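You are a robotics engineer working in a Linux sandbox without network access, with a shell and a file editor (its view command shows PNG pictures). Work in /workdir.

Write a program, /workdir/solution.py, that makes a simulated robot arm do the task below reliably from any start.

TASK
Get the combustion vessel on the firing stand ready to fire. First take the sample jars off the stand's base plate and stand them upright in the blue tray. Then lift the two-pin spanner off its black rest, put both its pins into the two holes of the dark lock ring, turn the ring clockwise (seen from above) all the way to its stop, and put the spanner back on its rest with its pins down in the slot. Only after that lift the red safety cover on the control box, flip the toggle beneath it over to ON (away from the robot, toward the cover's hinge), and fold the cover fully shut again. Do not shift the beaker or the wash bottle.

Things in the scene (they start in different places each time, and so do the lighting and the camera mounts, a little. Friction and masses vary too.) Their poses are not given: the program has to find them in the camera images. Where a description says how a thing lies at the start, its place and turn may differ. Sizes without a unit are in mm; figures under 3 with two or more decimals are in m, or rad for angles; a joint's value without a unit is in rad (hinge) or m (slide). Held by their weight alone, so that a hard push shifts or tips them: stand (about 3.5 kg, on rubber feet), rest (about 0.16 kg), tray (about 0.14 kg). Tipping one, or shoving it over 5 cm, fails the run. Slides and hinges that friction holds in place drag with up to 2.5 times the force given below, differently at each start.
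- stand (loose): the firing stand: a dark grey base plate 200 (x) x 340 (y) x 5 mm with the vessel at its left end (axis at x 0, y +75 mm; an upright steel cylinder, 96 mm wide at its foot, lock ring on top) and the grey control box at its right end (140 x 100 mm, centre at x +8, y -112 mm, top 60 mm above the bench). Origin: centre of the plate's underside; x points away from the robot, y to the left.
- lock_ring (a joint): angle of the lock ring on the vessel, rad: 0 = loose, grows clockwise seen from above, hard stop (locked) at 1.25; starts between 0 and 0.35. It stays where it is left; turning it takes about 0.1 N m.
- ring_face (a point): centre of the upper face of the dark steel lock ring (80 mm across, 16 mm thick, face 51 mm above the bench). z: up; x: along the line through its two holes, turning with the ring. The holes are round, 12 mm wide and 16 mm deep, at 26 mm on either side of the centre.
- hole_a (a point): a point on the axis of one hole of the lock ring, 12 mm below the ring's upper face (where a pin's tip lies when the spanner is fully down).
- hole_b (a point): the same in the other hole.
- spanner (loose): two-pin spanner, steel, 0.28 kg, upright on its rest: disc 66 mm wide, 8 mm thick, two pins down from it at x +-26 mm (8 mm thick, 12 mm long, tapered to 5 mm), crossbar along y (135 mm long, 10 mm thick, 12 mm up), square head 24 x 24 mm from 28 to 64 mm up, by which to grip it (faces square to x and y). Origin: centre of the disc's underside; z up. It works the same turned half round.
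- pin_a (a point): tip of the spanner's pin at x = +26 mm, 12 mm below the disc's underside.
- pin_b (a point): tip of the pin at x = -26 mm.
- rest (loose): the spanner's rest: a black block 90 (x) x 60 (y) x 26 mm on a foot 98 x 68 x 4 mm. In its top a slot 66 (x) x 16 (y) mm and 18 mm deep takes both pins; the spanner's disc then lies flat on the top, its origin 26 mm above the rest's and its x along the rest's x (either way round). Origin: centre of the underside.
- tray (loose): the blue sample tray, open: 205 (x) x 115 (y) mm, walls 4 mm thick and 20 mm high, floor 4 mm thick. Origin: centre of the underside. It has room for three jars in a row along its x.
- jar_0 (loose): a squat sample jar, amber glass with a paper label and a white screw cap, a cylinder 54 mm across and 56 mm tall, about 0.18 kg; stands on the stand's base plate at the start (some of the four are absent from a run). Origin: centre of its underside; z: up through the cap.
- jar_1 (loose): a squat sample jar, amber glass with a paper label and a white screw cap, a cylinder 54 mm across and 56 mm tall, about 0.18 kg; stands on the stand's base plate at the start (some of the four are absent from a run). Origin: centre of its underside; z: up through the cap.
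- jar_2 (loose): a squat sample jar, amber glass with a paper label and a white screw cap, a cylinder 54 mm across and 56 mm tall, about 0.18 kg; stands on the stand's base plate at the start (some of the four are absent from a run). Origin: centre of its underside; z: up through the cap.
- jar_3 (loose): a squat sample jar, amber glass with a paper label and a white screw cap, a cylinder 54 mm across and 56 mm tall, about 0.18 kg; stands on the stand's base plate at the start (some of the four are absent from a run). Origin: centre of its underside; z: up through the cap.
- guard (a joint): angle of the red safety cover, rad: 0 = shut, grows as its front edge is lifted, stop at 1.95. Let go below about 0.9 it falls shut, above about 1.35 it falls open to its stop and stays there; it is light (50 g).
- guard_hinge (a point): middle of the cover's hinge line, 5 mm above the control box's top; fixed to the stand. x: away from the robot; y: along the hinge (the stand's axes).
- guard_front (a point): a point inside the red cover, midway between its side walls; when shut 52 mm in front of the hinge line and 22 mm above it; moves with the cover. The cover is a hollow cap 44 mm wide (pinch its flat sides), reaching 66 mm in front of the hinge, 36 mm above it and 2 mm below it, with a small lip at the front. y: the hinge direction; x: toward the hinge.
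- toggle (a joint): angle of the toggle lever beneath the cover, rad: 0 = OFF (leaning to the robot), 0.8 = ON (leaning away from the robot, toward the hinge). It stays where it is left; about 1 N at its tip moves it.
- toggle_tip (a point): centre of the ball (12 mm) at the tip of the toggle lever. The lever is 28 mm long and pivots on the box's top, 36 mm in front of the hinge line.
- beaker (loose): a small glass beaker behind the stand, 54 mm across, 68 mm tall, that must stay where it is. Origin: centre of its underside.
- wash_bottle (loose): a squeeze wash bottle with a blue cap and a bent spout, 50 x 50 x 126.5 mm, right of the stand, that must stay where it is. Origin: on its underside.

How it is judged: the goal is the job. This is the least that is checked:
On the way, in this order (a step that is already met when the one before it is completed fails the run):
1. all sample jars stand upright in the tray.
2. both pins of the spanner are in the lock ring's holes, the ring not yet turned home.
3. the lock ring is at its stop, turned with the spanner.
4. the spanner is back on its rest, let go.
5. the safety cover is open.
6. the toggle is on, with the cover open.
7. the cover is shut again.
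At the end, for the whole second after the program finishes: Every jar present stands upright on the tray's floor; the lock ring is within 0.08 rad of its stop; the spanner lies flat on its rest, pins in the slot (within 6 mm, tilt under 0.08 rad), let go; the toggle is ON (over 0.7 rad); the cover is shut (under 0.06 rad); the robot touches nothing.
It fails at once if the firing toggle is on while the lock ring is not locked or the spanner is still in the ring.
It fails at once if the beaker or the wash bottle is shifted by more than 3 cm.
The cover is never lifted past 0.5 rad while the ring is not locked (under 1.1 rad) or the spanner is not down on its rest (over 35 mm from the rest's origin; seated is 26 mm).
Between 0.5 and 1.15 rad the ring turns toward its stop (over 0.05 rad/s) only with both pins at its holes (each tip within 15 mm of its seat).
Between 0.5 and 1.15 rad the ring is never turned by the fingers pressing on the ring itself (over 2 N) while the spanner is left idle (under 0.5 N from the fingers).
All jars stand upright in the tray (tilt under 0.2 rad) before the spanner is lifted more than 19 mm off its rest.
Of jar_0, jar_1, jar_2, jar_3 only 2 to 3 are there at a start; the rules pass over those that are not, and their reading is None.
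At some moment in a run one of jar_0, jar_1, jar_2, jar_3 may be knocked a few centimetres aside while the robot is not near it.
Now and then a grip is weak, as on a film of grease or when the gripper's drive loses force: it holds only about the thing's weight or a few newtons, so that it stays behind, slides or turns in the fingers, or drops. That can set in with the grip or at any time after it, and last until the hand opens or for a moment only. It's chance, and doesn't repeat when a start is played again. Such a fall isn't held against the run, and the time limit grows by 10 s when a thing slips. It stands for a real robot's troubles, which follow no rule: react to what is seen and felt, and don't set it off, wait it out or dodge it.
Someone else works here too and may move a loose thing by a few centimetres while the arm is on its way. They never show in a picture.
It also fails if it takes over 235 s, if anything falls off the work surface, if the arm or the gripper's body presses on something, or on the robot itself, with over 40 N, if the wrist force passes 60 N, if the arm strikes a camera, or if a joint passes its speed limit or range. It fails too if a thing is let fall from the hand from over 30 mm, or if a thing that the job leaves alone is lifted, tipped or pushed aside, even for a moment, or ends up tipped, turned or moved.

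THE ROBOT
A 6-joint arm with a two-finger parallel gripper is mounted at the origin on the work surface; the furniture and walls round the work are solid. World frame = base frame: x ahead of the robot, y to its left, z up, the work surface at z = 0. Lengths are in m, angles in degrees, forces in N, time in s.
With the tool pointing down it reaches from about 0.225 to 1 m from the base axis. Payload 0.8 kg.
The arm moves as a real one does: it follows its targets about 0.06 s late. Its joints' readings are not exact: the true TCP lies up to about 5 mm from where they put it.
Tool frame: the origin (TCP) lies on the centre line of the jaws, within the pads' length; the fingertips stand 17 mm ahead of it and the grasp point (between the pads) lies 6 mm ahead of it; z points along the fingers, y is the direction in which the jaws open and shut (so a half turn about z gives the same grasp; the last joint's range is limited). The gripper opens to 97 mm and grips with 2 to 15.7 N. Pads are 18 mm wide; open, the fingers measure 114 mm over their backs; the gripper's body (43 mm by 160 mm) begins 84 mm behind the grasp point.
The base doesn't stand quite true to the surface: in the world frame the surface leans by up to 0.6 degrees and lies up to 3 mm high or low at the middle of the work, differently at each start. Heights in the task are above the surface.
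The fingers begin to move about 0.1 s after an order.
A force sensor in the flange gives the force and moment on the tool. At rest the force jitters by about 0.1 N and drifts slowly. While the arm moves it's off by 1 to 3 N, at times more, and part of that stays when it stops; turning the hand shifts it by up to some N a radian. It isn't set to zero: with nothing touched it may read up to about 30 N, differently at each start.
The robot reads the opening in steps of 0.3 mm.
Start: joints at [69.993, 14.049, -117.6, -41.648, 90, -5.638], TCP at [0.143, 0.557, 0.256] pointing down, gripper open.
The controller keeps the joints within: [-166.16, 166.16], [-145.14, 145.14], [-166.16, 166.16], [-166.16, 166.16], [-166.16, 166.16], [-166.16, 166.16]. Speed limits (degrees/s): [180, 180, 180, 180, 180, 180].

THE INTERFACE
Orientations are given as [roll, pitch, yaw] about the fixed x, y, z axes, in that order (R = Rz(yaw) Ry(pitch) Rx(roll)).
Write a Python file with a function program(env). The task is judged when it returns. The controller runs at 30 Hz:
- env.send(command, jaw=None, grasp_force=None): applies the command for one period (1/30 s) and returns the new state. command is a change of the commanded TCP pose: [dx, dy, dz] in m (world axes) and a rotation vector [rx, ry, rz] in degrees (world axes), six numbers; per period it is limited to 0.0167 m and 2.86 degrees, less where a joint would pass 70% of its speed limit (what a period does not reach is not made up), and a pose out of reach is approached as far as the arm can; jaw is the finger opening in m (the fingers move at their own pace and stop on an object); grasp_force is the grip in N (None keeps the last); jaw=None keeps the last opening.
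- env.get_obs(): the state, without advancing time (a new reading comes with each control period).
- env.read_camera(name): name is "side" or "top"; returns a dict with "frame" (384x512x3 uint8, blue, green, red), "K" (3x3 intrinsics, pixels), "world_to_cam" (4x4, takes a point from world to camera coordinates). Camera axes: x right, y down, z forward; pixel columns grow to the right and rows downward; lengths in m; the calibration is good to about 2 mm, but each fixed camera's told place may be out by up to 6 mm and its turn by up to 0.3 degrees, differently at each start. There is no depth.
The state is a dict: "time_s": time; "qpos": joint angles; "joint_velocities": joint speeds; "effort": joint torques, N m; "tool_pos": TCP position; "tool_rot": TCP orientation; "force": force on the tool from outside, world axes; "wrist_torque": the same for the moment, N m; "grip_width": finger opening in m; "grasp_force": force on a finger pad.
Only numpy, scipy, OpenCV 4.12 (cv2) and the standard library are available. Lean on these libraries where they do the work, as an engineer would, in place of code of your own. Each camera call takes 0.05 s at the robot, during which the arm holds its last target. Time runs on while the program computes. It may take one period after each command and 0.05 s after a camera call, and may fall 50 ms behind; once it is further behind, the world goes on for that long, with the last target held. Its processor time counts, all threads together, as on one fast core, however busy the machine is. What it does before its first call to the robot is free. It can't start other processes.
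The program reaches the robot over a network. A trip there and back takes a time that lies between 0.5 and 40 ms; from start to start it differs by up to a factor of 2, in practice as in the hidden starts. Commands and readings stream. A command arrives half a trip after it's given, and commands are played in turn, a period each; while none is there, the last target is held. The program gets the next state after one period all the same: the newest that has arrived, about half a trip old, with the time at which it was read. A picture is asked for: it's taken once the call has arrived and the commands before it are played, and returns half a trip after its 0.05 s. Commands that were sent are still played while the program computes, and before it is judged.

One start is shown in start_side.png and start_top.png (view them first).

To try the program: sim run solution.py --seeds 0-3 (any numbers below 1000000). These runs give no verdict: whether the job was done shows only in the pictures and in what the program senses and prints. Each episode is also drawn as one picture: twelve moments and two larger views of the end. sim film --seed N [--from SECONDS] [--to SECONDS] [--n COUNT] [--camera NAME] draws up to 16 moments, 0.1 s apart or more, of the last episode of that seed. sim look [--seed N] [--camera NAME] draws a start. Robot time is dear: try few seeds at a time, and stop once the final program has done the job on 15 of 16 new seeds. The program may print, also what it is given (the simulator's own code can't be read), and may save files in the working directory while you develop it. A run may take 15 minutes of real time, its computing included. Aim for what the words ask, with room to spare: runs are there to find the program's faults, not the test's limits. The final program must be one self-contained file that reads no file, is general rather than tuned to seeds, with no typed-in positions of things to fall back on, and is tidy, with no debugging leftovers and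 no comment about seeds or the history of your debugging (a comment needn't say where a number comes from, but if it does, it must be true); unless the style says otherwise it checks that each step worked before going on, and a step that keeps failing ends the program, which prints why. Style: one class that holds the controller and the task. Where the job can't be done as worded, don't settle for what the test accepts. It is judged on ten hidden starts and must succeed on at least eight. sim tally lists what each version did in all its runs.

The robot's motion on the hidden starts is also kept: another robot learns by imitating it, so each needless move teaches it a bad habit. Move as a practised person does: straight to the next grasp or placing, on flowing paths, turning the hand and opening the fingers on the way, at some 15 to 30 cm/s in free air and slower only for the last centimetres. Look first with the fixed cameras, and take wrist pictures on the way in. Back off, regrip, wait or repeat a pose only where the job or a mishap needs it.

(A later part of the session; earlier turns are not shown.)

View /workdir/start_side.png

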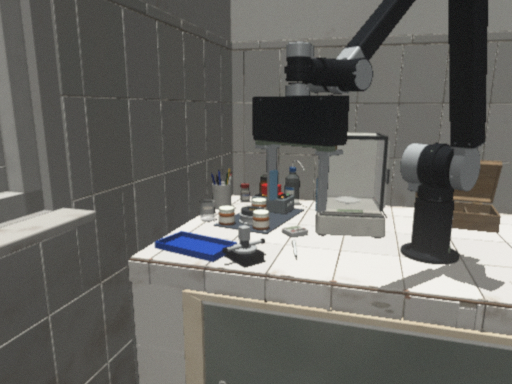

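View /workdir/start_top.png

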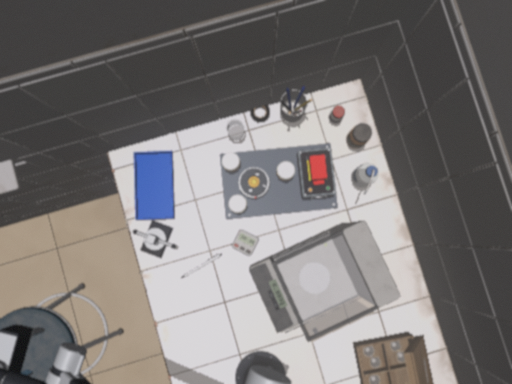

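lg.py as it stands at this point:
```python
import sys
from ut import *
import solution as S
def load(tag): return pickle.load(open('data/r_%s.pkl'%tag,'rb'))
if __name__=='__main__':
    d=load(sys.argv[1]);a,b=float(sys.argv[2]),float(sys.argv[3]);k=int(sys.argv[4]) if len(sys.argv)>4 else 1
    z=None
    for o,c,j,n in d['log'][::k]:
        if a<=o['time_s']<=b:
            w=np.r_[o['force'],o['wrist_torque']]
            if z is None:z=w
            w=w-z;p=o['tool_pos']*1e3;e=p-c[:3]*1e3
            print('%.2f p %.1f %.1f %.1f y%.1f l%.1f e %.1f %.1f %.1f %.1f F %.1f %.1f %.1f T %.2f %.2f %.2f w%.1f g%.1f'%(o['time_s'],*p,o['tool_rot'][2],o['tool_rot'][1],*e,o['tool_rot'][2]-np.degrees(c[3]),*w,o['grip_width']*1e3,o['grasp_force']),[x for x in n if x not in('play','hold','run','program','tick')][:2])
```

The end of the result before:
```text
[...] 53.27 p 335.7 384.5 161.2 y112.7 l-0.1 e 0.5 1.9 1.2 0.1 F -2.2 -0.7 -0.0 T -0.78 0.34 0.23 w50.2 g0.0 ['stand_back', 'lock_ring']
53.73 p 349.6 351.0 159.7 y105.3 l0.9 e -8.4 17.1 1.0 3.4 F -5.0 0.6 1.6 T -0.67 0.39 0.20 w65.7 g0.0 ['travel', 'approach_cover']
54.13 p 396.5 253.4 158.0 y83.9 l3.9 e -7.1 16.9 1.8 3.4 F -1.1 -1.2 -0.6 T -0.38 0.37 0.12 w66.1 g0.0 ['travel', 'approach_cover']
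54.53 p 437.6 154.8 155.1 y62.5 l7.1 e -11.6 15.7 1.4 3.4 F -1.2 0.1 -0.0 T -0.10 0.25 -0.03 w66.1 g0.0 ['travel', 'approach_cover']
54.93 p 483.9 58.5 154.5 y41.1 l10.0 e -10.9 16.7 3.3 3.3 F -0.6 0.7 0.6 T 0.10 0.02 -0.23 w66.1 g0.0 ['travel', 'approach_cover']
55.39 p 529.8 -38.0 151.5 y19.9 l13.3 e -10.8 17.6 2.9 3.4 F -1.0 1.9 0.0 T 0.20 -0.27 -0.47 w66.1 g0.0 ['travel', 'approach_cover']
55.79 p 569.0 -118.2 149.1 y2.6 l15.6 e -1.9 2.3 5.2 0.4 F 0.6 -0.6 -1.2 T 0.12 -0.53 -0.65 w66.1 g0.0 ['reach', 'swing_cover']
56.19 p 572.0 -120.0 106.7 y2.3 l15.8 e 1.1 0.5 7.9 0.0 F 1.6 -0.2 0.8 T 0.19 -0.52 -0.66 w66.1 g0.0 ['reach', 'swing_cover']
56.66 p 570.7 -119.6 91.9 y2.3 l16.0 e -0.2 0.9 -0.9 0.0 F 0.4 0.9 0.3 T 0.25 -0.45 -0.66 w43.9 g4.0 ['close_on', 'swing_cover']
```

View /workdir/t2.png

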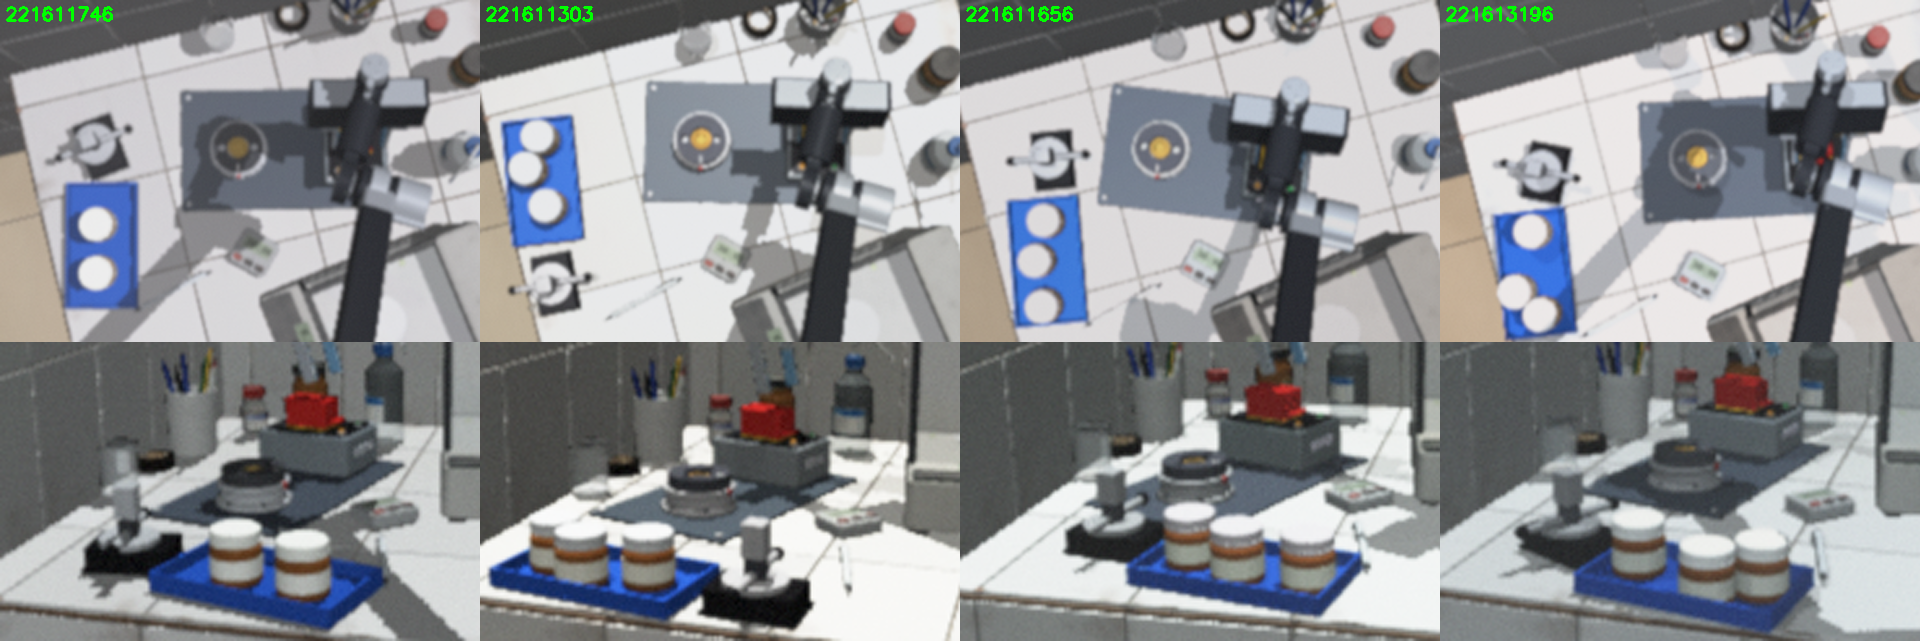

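```bash
cd /workdir && sim film --seed 30 --from 24.5 --to 32.5 --n 16 --camera side; python3 lg.py 221613196 44 51 4; python3 lg.py 221611746 24.6 27.4 2
```

```text
picture: /workdir/pics/part_1_30.png
44.02 p 613.1 -137.4 95.7 y1.8 l24.4 e 10.1 6.1 -0.9 0.3 F 0.0 0.0 0.0 T 0.00 0.00 0.00 w66.1 g0.0 ['open_cover', 'main']
44.23 p 595.6 -139.8 90.6 y1.7 l24.1 e 5.6 4.1 -0.9 0.3 F 1.0 0.5 0.9 T -0.02 -0.01 0.01 w65.0 g0.0 ['reach', 'push_toggle']
44.36 p 588.7 -141.3 89.8 y1.6 l24.2 e -0.6 2.6 -1.5 0.1 F -0.0 1.1 0.4 T -0.02 0.01 0.01 w48.8 g0.0 ['close_on', 'push_toggle']
44.55 p 588.9 -142.7 91.1 y1.5 l24.0 e -0.3 1.2 -0.1 0.0 F 0.4 0.5 0.1 T 0.00 -0.00 0.00 w20.8 g0.0 ['close_on', 'push_toggle']
44.68 p 588.9 -143.7 91.4 y1.4 l24.0 e -0.3 -0.1 -0.1 -0.0 F 1.1 -0.0 -1.5 T -0.10 -0.30 0.06 w11.1 g7.0 ['push_toggle', 'flip_toggle']
44.82 p 588.9 -143.7 91.4 y1.4 l24.0 e -2.4 -0.1 -0.9 -0.0 F 0.6 -0.7 -1.2 T -0.15 -0.26 0.08 w11.1 g7.0 ['push_toggle', 'flip_toggle']
44.95 p 589.9 -143.6 92.4 y1.4 l24.1 e -5.5 -0.2 -0.9 0.0 F 3.3 -1.5 -11.4 T -0.32 -1.32 0.16 w11.1 g7.0 ['push_toggle', 'flip_toggle']
45.08 p 595.5 -144.0 96.0 y1.3 l23.9 e -5.5 -0.7 2.4 -0.1 F -2.4 2.6 -0.8 T 0.37 0.10 -0.16 w12.1 g1.1 ['push_toggle', 'flip_toggle']
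45.22 p 605.8 -145.3 98.8 y1.2 l23.4 e -1.1 -2.3 6.1 -0.2 F -0.3 0.1 1.2 T -0.01 0.02 -0.01 w15.9 g0.0 ['push_toggle', 'flip_toggle']
45.35 p 611.3 -144.3 95.3 y1.3 l23.6 e -1.2 -1.4 3.9 -0.1 F -0.4 0.9 0.3 T -0.00 -0.01 0.01 w15.9 g0.0 ['push_toggle', 'flip_toggle']
45.48 p 615.6 -143.2 92.9 y1.4 l23.8 e -1.5 -0.5 1.4 -0.0 F -0.2 0.4 0.6 T -0.01 -0.01 -0.00 w15.9 g0.0 ['push_toggle', 'flip_toggle']
45.62 p 619.3 -142.8 92.6 y1.4 l23.9 e -0.5 -0.1 1.1 -0.0 F -0.3 0.4 0.6 T -0.02 -0.00 0.01 w8.0 g0.0 ['push_toggle', 'flip_toggle']
45.75 p 620.9 -142.4 92.4 y1.4 l23.9 e 0.3 0.2 0.9 0.0 F 0.1 0.1 0.3 T -0.01 -0.02 0.01 w0.3 g0.0 ['push_toggle', 'flip_toggle']
45.88 p 620.9 -142.3 92.3 y1.4 l23.9 e 0.4 0.3 0.9 0.0 F -0.1 0.4 0.8 T -0.00 -0.01 0.00 w0.3 g0.0 ['push_toggle', 'flip_toggle']
46.02 p 620.6 -142.0 92.3 y1.4 l24.0 e -0.3 0.3 -0.0 -0.0 F -0.1 0.7 0.4 T 0.01 0.01 -0.00 w0.3 g0.0 ['release', 'flip_toggle']
46.15 p 620.9 -141.8 92.4 y1.4 l23.9 e -0.0 0.5 0.1 0.0 F 0.4 0.7 0.8 T 0.00 -0.01 0.01 w13.1 g0.0 ['flip_toggle', 'main']
46.28 p 620.9 -141.8 92.4 y1.4 l23.9 e -0.0 0.5 0.1 0.0 F 0.2 0.6 0.5 T -0.00 -0.01 0.01 w28.0 g0.0 ['flip_toggle', 'main']
46.42 p 620.9 -141.8 92.4 y1.4 l23.9 e 4.8 0.9 0.1 -0.0 F 0.2 0.6 0.5 T -0.01 -0.01 0.01 w29.8 g0.0 ['reach', 'push_toggle']
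46.55 p 613.9 -139.8 91.0 y1.6 l24.0 e 5.4 3.4 -1.2 0.1 F 0.1 0.3 0.7 T 0.00 0.01 0.00 w30.1 g0.0 ['reach', 'push_toggle']
46.68 p 609.6 -139.7 91.8 y1.7 l24.0 e 1.2 3.5 -0.5 0.2 F 0.1 0.3 0.7 T -0.01 0.01 0.01 w30.1 g0.0 ['close_on', 'push_toggle']
46.88 p 609.5 -142.9 93.0 y1.5 l23.9 e 1.1 0.4 0.7 0.1 F 0.0 -6.2 -1.7 T -0.96 -0.28 0.50 w9.3 g4.9 ['close_on', 'push_toggle']
47.01 p 609.3 -143.2 93.0 y1.5 l23.9 e -0.4 -0.0 0.1 0.0 F 1.3 -0.6 -1.0 T -0.20 -0.29 0.12 w8.7 g6.6 ['push_toggle', 'flip_toggle']
47.14 p 609.1 -143.1 92.9 y1.5 l23.9 e -1.6 0.0 0.4 0.0 F 1.7 -1.7 -1.0 T -0.41 -0.33 0.23 w8.7 g6.6 ['push_toggle', 'flip_toggle']
47.27 p 608.9 -143.0 93.0 y1.5 l24.1 e -3.5 0.0 0.9 0.0 F -0.1 -3.5 -4.7 T -0.61 -0.42 0.32 w8.7 g6.7 ['push_toggle', 'flip_toggle']
47.41 p 610.0 -143.0 93.3 y1.5 l24.1 e -4.6 -0.0 1.3 0.0 F -1.6 -2.8 -9.8 T -0.60 -0.66 0.34 w8.7 g7.0 ['push_toggle', 'flip_toggle']
47.54 p 613.7 -143.2 93.2 y1.4 l24.0 e -3.4 -0.3 1.2 -0.1 F -2.3 -0.1 -6.2 T -0.04 -0.21 0.03 w8.3 g6.1 ['push_toggle', 'flip_toggle']
47.67 p 619.8 -144.5 95.4 y1.2 l23.5 e 0.6 -1.7 3.4 -0.2 F 0.4 -0.0 0.6 T -0.02 -0.02 0.00 w1.0 g0.0 ['push_toggle', 'flip_toggle']
47.81 p 622.0 -144.1 95.3 y1.3 l23.5 e 1.1 -1.3 3.3 -0.2 F -0.2 -0.2 1.0 T -0.01 -0.00 -0.00 w0.3 g0.0 ['push_toggle', 'flip_toggle']
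47.94 p 622.2 -143.1 93.8 y1.4 l23.7 e 0.5 -0.3 1.8 -0.1 F 0.0 0.1 0.9 T -0.01 -0.00 0.00 w0.3 g0.0 ['push_toggle', 'flip_toggle']
48.08 p 622.3 -142.6 93.1 y1.4 l23.8 e 0.5 0.2 1.1 -0.0 F 0.0 0.2 1.1 T -0.01 0.00 0.00 w0.3 g0.0 ['push_toggle', 'flip_toggle']
48.21 p 622.3 -142.4 93.1 y1.5 l23.8 e 0.5 0.4 1.1 -0.0 F 0.2 -0.0 0.9 T -0.00 -0.01 -0.00 w0.3 g0.0 ['push_toggle', 'flip_toggle']
48.34 p 622.3 -141.9 93.2 y1.5 l23.9 e -0.0 0.5 0.1 0.0 F 0.1 0.4 0.6 T -0.01 0.00 -0.01 w1.4 g0.0 ['release', 'flip_toggle']
48.48 p 622.5 -141.9 93.3 y1.5 l23.9 e 0.1 0.5 0.2 0.0 F -0.0 0.3 0.5 T -0.01 -0.00 0.01 w17.6 g0.0 ['flip_toggle', 'main']
48.61 p 622.5 -141.9 93.3 y1.5 l23.9 e 0.3 0.5 0.2 0.0 F 0.0 0.4 0.5 T -0.01 0.01 -0.00 w29.1 g0.0 ['reach', 'push_toggle']
48.74 p 621.9 -141.9 92.9 y1.5 l23.9 e 8.8 1.0 0.3 0.0 F 1.1 -0.2 1.0 T -0.02 -0.06 0.02 w30.1 g0.0 ['reach', 'push_toggle']
48.88 p 607.7 -139.7 90.4 y1.6 l24.0 e 9.4 3.8 -1.4 0.2 F 1.0 0.5 1.5 T 0.01 0.00 0.01 w30.1 g0.0 ['reach', 'push_toggle']
49.01 p 593.4 -140.1 90.3 y1.6 l24.1 e 4.1 3.8 -1.0 0.2 F -0.1 0.8 0.7 T 0.01 0.02 0.00 w30.1 g0.0 ['reach', 'push_toggle']
49.14 p 589.9 -141.6 91.3 y1.5 l24.0 e 0.8 2.4 0.0 0.1 F 0.4 0.9 0.7 T -0.01 -0.01 0.00 w30.1 g0.0 ['close_on', 'push_toggle']
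49.34 p 589.7 -143.6 91.7 y1.4 l23.9 e 0.6 0.4 0.4 0.0 F 1.0 -0.7 -1.4 T -0.16 -0.31 0.07 w10.0 g6.7 ['close_on', 'push_toggle']
49.48 p 589.7 -143.6 91.7 y1.4 l23.9 e -1.1 -0.1 -0.4 -0.0 F 0.9 -0.1 -1.2 T -0.03 -0.30 0.02 w10.0 g6.7 ['push_toggle', 'flip_toggle']
49.61 p 589.2 -143.5 91.8 y1.4 l24.2 e -4.8 -0.1 -1.3 0.0 F 1.0 -1.8 -4.6 T -0.29 -0.50 0.13 w10.0 g6.6 ['push_toggle', 'flip_toggle']
49.74 p 592.2 -143.6 94.3 y1.4 l24.1 e -6.6 -0.3 0.5 -0.0 F -2.4 2.1 -1.9 T 0.24 0.15 -0.10 w6.2 g5.0 ['push_toggle', 'flip_toggle']
49.88 p 600.8 -145.4 98.4 y1.2 l23.8 e -3.9 -2.2 4.8 -0.2 F -9.2 0.8 5.6 T 0.10 1.99 -0.04 w0.3 g5.5 ['push_toggle', 'flip_toggle']
50.01 p 603.1 -145.5 97.4 y1.2 l24.3 e -7.5 -2.6 5.2 -0.2 F -23.8 2.5 23.8 T 0.37 5.57 -0.18 w0.3 g15.1 ['push_toggle', 'flip_toggle']
50.14 p 610.1 -145.8 97.3 y1.2 l24.1 e -5.7 -3.0 5.7 -0.2 F -19.4 2.8 21.4 T 0.39 4.70 -0.18 w0.3 g13.1 ['push_toggle', 'flip_toggle']
50.27 p 611.3 -145.9 98.5 y1.2 l24.0 e 1.2 -0.1 1.2 -0.2 F -8.1 -2.4 1.5 T -0.46 1.37 0.18 w1.4 g3.7 ['release', 'flip_toggle']
50.41 p 611.9 -145.8 98.6 y1.3 l23.8 e 1.8 -0.0 1.3 -0.1 F 0.2 -0.7 0.8 T -0.04 -0.01 0.02 w17.6 g0.0 ['flip_toggle', 'main']
50.54 p 612.1 -145.8 98.7 y1.3 l23.8 e 1.9 -0.0 1.3 -0.1 F -0.2 0.2 0.5 T -0.00 -0.00 -0.00 w37.4 g0.0 ['reach', 'swing_cover']
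50.67 p 613.0 -145.8 99.5 y1.3 l23.8 e -6.7 -0.7 0.2 -0.1 F -1.0 0.2 0.0 T -0.01 0.06 -0.00 w57.1 g0.0 ['reach', 'swing_cover']
50.81 p 627.8 -146.1 105.1 y1.3 l23.6 e -7.3 -2.0 2.6 -0.1 F 0.2 0.2 1.1 T -0.01 -0.00 0.00 w65.4 g0.0 ['reach', 'swing_cover']
50.94 p 643.6 -145.3 108.4 y1.3 l23.6 e -6.9 -2.2 2.8 -0.1 F -0.4 0.4 0.0 T -0.00 -0.01 0.00 w66.1 g0.0 ['reach', 'swing_cover']
24.61 p 562.8 67.7 98.1 y42.7 l-0.1 e 0.7 0.6 0.1 0.0 F 0.0 0.0 0.0 T 0.00 0.00 0.00 w38.8 g0.0 ['close_on', 'pick_spanner']
24.68 p 562.5 67.7 98.0 y42.7 l-0.1 e 0.5 0.6 -0.0 0.0 F -0.1 -0.4 -0.3 T 0.01 0.01 0.01 w29.1 g0.0 ['close_on', 'pick_spanner']
24.74 p 562.4 67.7 97.9 y42.8 l-0.1 e 0.4 0.6 -0.1 0.0 F 0.1 -0.5 -0.0 T -0.15 -0.04 0.05 w23.9 g15.6 ['close_on', 'pick_spanner']
24.81 p 562.4 67.7 97.9 y42.8 l-0.1 e 0.4 0.6 -1.5 0.2 F 0.5 -0.5 0.3 T -0.11 -0.13 0.05 w23.9 g15.6 ['turn_ring', 'use_spanner']
24.88 p 562.2 67.8 98.1 y42.7 l-0.0 e 0.1 0.7 -2.8 0.8 F 1.3 -0.0 -3.5 T 0.10 -0.24 0.07 w23.9 g15.6 ['turn_ring', 'use_spanner']
24.94 p 561.8 68.0 98.8 y41.7 l-0.0 e -0.2 0.9 -2.1 1.7 F 1.2 1.0 -4.5 T 0.32 -0.32 0.13 w23.9 g15.7 ['turn_ring', 'use_spanner']
25.01 p 561.8 68.1 99.2 y39.9 l-0.1 e -0.2 1.0 -1.7 2.4 F 1.4 1.1 -5.2 T 0.35 -0.31 0.12 w23.9 g15.7 ['turn_ring', 'use_spanner']
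25.07 p 561.8 68.2 99.3 y37.2 l-0.1 e -0.2 1.0 -1.7 2.8 F 1.3 1.3 -5.5 T 0.43 -0.40 0.09 w23.9 g15.7 ['turn_ring', 'use_spanner']
25.14 p 561.8 68.2 99.2 y34.3 l-0.1 e -0.2 1.1 -1.7 2.9 F 1.5 1.7 -4.4 T 0.50 -0.48 0.06 w23.9 g15.7 ['turn_ring', 'use_spanner']
25.21 p 561.9 68.3 99.3 y31.3 l-0.1 e -0.2 1.2 -1.6 2.9 F 2.4 2.5 -4.7 T 0.61 -0.56 0.04 w23.9 g15.6 ['turn_ring', 'use_spanner']
25.27 p 561.9 68.3 99.3 y28.3 l-0.1 e -0.2 1.2 -1.6 2.9 F 2.8 2.3 -4.1 T 0.68 -0.67 0.02 w23.9 g15.6 ['turn_ring', 'use_spanner']
25.34 p 561.7 68.1 99.2 y25.2 l-0.0 e -0.3 1.0 -1.7 2.9 F 1.3 1.0 -2.9 T 0.18 -0.31 -0.03 w23.9 g15.7 ['turn_ring', 'use_spanner']
25.41 p 561.5 68.1 99.1 y22.2 l0.0 e -0.5 1.0 -1.8 2.9 F 0.8 0.8 -2.1 T 0.24 -0.31 -0.07 w23.9 g15.7 ['turn_ring', 'use_spanner']
25.48 p 561.5 68.2 99.1 y19.2 l0.0 e -0.6 1.1 -1.8 2.9 F 0.4 0.6 -2.5 T 0.32 -0.32 -0.11 w23.9 g15.7 ['turn_ring', 'use_spanner']
25.54 p 561.4 68.2 99.1 y16.2 l0.1 e -0.6 1.1 -1.9 2.9 F 0.9 0.5 -2.5 T 0.36 -0.34 -0.14 w23.9 g15.7 ['turn_ring', 'use_spanner']
25.61 p 561.4 68.2 99.0 y13.2 l0.1 e -0.7 1.1 -1.9 2.9 F 1.1 0.5 -2.7 T 0.39 -0.38 -0.15 w23.9 g15.7 ['turn_ring', 'use_spanner']
25.68 p 561.4 68.2 99.0 y10.2 l0.1 e -0.7 1.1 -1.9 2.6 F 1.7 0.5 -2.8 T 0.44 -0.47 -0.20 w23.9 g15.7 ['turn_ring', 'use_spanner']
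25.74 p 561.4 68.2 99.0 y7.7 l0.1 e -0.7 1.1 -1.9 1.9 F 1.6 0.1 -2.8 T 0.47 -0.54 -0.24 w23.9 g15.7 ['turn_ring', 'use_spanner']
25.81 p 561.4 68.2 99.0 y5.9 l0.1 e -0.7 1.1 -1.9 1.4 F 1.2 0.0 -2.9 T 0.45 -0.57 -0.27 w23.9 g15.7 ['turn_ring', 'use_spanner']
25.88 p 561.4 68.2 99.0 y4.6 l0.1 e -0.7 1.1 -1.9 1.3 F 1.8 0.8 -2.8 T 0.45 -0.61 -0.27 w23.9 g15.7 ['turn_ring', 'use_spanner']
25.94 p 561.4 68.2 99.0 y3.3 l0.1 e -0.6 1.1 -1.9 1.3 F 1.6 0.3 -2.7 T 0.46 -0.63 -0.29 w23.9 g15.7 ['turn_ring', 'use_spanner']
26.01 p 561.4 68.2 99.0 y2.0 l0.1 e -0.7 1.1 -1.9 1.4 F 1.8 -0.4 -3.0 T 0.46 -0.66 -0.29 w23.9 g15.7 ['turn_ring', 'use_spanner']
26.07 p 561.4 68.2 99.0 y0.7 l0.1 e -0.6 1.1 -1.9 1.4 F 1.3 0.1 -2.9 T 0.46 -0.70 -0.31 w23.9 g15.7 ['turn_ring', 'use_spanner']
26.14 p 561.4 68.2 99.0 y-0.6 l0.1 e -0.6 1.1 -1.9 1.4 F 2.2 0.0 -2.3 T 0.47 -0.73 -0.33 w23.9 g15.7 ['turn_ring', 'use_spanner']
26.21 p 561.4 68.2 99.0 y-2.0 l0.1 e -0.6 1.1 -1.9 1.4 F 2.5 1.2 -2.4 T 0.47 -0.74 -0.35 w23.9 g15.7 ['turn_ring', 'use_spanner']
26.27 p 561.4 68.2 99.0 y-3.3 l0.1 e -0.6 1.1 -1.9 1.4 F 1.2 -0.5 -1.5 T 0.36 -0.60 -0.26 w23.9 g15.7 ['turn_ring', 'use_spanner']
26.34 p 561.4 68.1 99.1 y-4.6 l0.1 e -0.6 1.0 -1.8 1.4 F 1.3 -0.3 -1.1 T 0.33 -0.58 -0.24 w24.2 g15.8 ['turn_ring', 'use_spanner']
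26.41 p 561.4 68.1 99.1 y-5.9 l0.1 e -0.6 1.0 -1.9 1.5 F 1.5 -0.4 -0.8 T 0.30 -0.58 -0.23 w24.6 g15.8 ['turn_ring', 'use_spanner']
26.48 p 561.4 68.1 99.1 y-7.2 l0.1 e -0.6 1.0 -1.8 1.5 F 1.4 0.3 -0.5 T 0.30 -0.61 -0.21 w24.9 g15.9 ['turn_ring', 'use_spanner']
26.54 p 561.4 68.1 99.1 y-8.5 l0.1 e -0.0 -0.0 -0.0 0.7 F 1.6 0.0 -0.5 T 0.27 -0.60 -0.22 w25.3 g16.0 ['turn_ring', 'use_spanner']
26.61 p 561.4 68.1 99.1 y-8.8 l0.1 e -0.1 -0.1 0.0 -1.6 F 2.4 0.7 -1.4 T 0.40 -0.69 -0.26 w25.3 g15.8 ['turn_ring', 'use_spanner']
26.68 p 561.2 68.0 99.0 y-7.0 l0.1 e -0.2 -0.1 -0.0 -1.8 F 1.7 -0.1 -1.3 T 0.38 -0.63 -0.29 w24.9 g15.6 ['turn_ring', 'use_spanner']
26.74 p 561.1 68.0 99.0 y-5.6 l0.1 e -0.3 -0.1 -0.3 -0.5 F 1.9 0.3 -1.2 T 0.39 -0.61 -0.29 w24.6 g15.7 ['seat_spanner', 'use_spanner']
26.81 p 561.2 68.0 99.0 y-5.2 l0.1 e -0.3 -0.2 -2.5 -0.2 F 2.1 0.6 -2.1 T 0.48 -0.69 -0.28 w24.6 g15.7 ['seat_spanner', 'use_spanner']
26.88 p 560.7 68.0 100.3 y-5.2 l0.1 e -0.7 -0.2 -5.6 -0.1 F 1.5 0.2 -3.5 T 0.55 -0.66 -0.26 w24.6 g15.7 ['seat_spanner', 'use_spanner']
26.94 p 559.8 67.8 104.1 y-5.2 l0.2 e -1.6 -0.3 -6.4 -0.1 F 0.7 2.0 -4.0 T 0.55 -0.59 -0.27 w24.6 g15.7 ['seat_spanner', 'use_spanner']
27.01 p 559.1 67.6 109.0 y-5.2 l0.2 e -2.3 -0.6 -5.3 -0.1 F 0.1 0.4 -4.2 T 0.42 -0.51 -0.30 w24.2 g15.7 ['rise', 'travel']
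27.07 p 558.6 67.2 113.4 y-5.2 l0.2 e -2.8 -0.9 -4.8 -0.1 F 1.3 -0.4 -4.6 T 0.18 -0.73 -0.34 w24.2 g15.7 ['rise', 'travel']
27.14 p 558.0 67.1 117.4 y-5.2 l0.3 e -3.4 -1.0 -9.5 -0.1 F 2.8 -0.9 -5.6 T 0.17 -1.08 -0.44 w24.2 g15.6 ['rise', 'travel']
27.21 p 557.4 67.1 125.0 y-5.2 l0.5 e -4.0 -1.1 -14.2 -0.2 F 0.5 -1.3 -5.9 T 0.12 -0.50 -0.51 w24.2 g15.5 ['travel', 'seat_spanner']
27.27 p 557.4 67.1 136.8 y-5.2 l0.5 e -4.0 -1.9 -11.2 -0.6 F 1.0 -0.2 -4.0 T 0.14 -0.52 -0.50 w24.2 g15.5 ['travel', 'seat_spanner']
27.34 p 559.0 67.8 147.8 y-4.5 l0.0 e -2.5 -4.4 -3.1 -1.7 F 1.7 -0.5 -2.6 T 0.08 -0.55 -0.50 w24.2 g15.5 ['travel', 'seat_spanner']
```

View /workdir/pics/part_1_30.png

```bash
cd /workdir && cat > a20.py <<'E'
from lg import *
d=load('221611746');L=[]
for p in d['pics']:
    t=p['obs']['time_s']
    if 'stand' in p and (22<t<33 or 39<t<42): L.append(cv2.putText(rect(p['cam'],np.r_[p['obs']['tool_pos'][:2] if not 22<t<23 else S.to_world(p['stand'],S.VESSEL),.06],0,.1,.1,.00042),'%.1f'%t,(5,20),0,.6,(0,255,0),2));print(t,p['spanner'],p['stand'],p['rest'])
cv2.imwrite('t.png',grid(L[:8],4))
E
python3 a20.py
```

View /workdir/t.png

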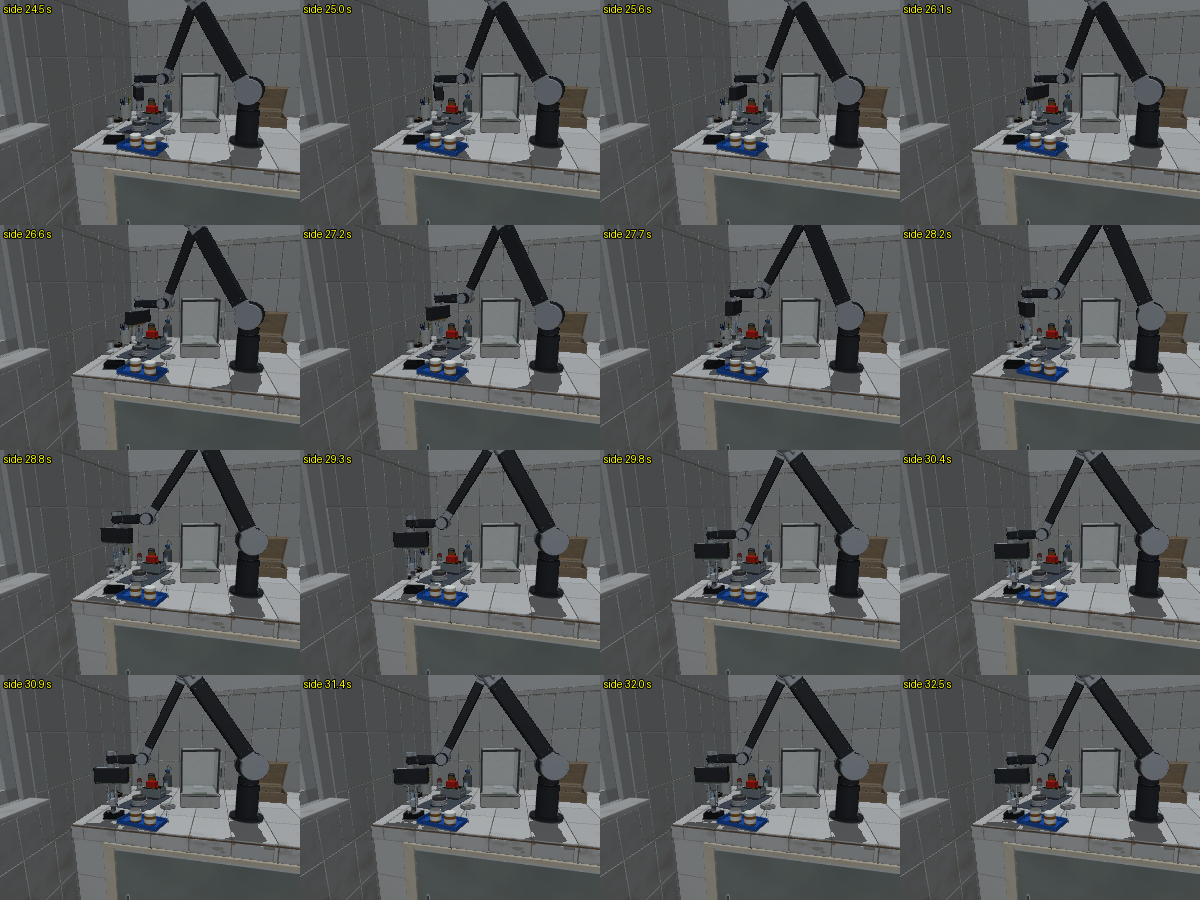

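```text
22.375 [ 0.5564  0.0605  0.051  -0.8252] [ 0.5595 -0.0142  0.038 ] [0.5602 0.2782 0.4022]
23.3833 [ 0.5564  0.0605  0.051  -0.8252] [ 0.5596 -0.014   0.0368] [0.56   0.2781 0.4061]
24.575 [ 0.5564  0.0605  0.051  -0.8252] [ 0.5598 -0.0144  0.0373] [0.56   0.2781 0.3985]
28.2083 [ 0.5564  0.0605  0.051  -0.8252] [ 0.5592 -0.0143  0.0411] [0.5599 0.2779 0.4017]
30.3083 [ 0.5564  0.0605  0.051  -0.8252] [ 0.5594 -0.0144  0.0395] [0.5599 0.2779 0.4017]
31.375 [ 0.5564  0.0605  0.051  -0.8252] [ 0.5595 -0.0143  0.0385] [0.5599 0.2779 0.4017]
32.5083 [ 0.5564  0.0605  0.051  -0.8252] [ 0.5594 -0.0144  0.0377] [0.5599 0.2779 0.4017]
40.375 [ 0.5564  0.0605  0.051  -0.8252] [ 0.5591 -0.0142  0.0417] [0.5592 0.2825 0.3938]
41.2 [ 0.5564  0.0605  0.051  -0.8252] [ 0.5593 -0.0144  0.0389] [0.5589 0.2821 0.3944]
```

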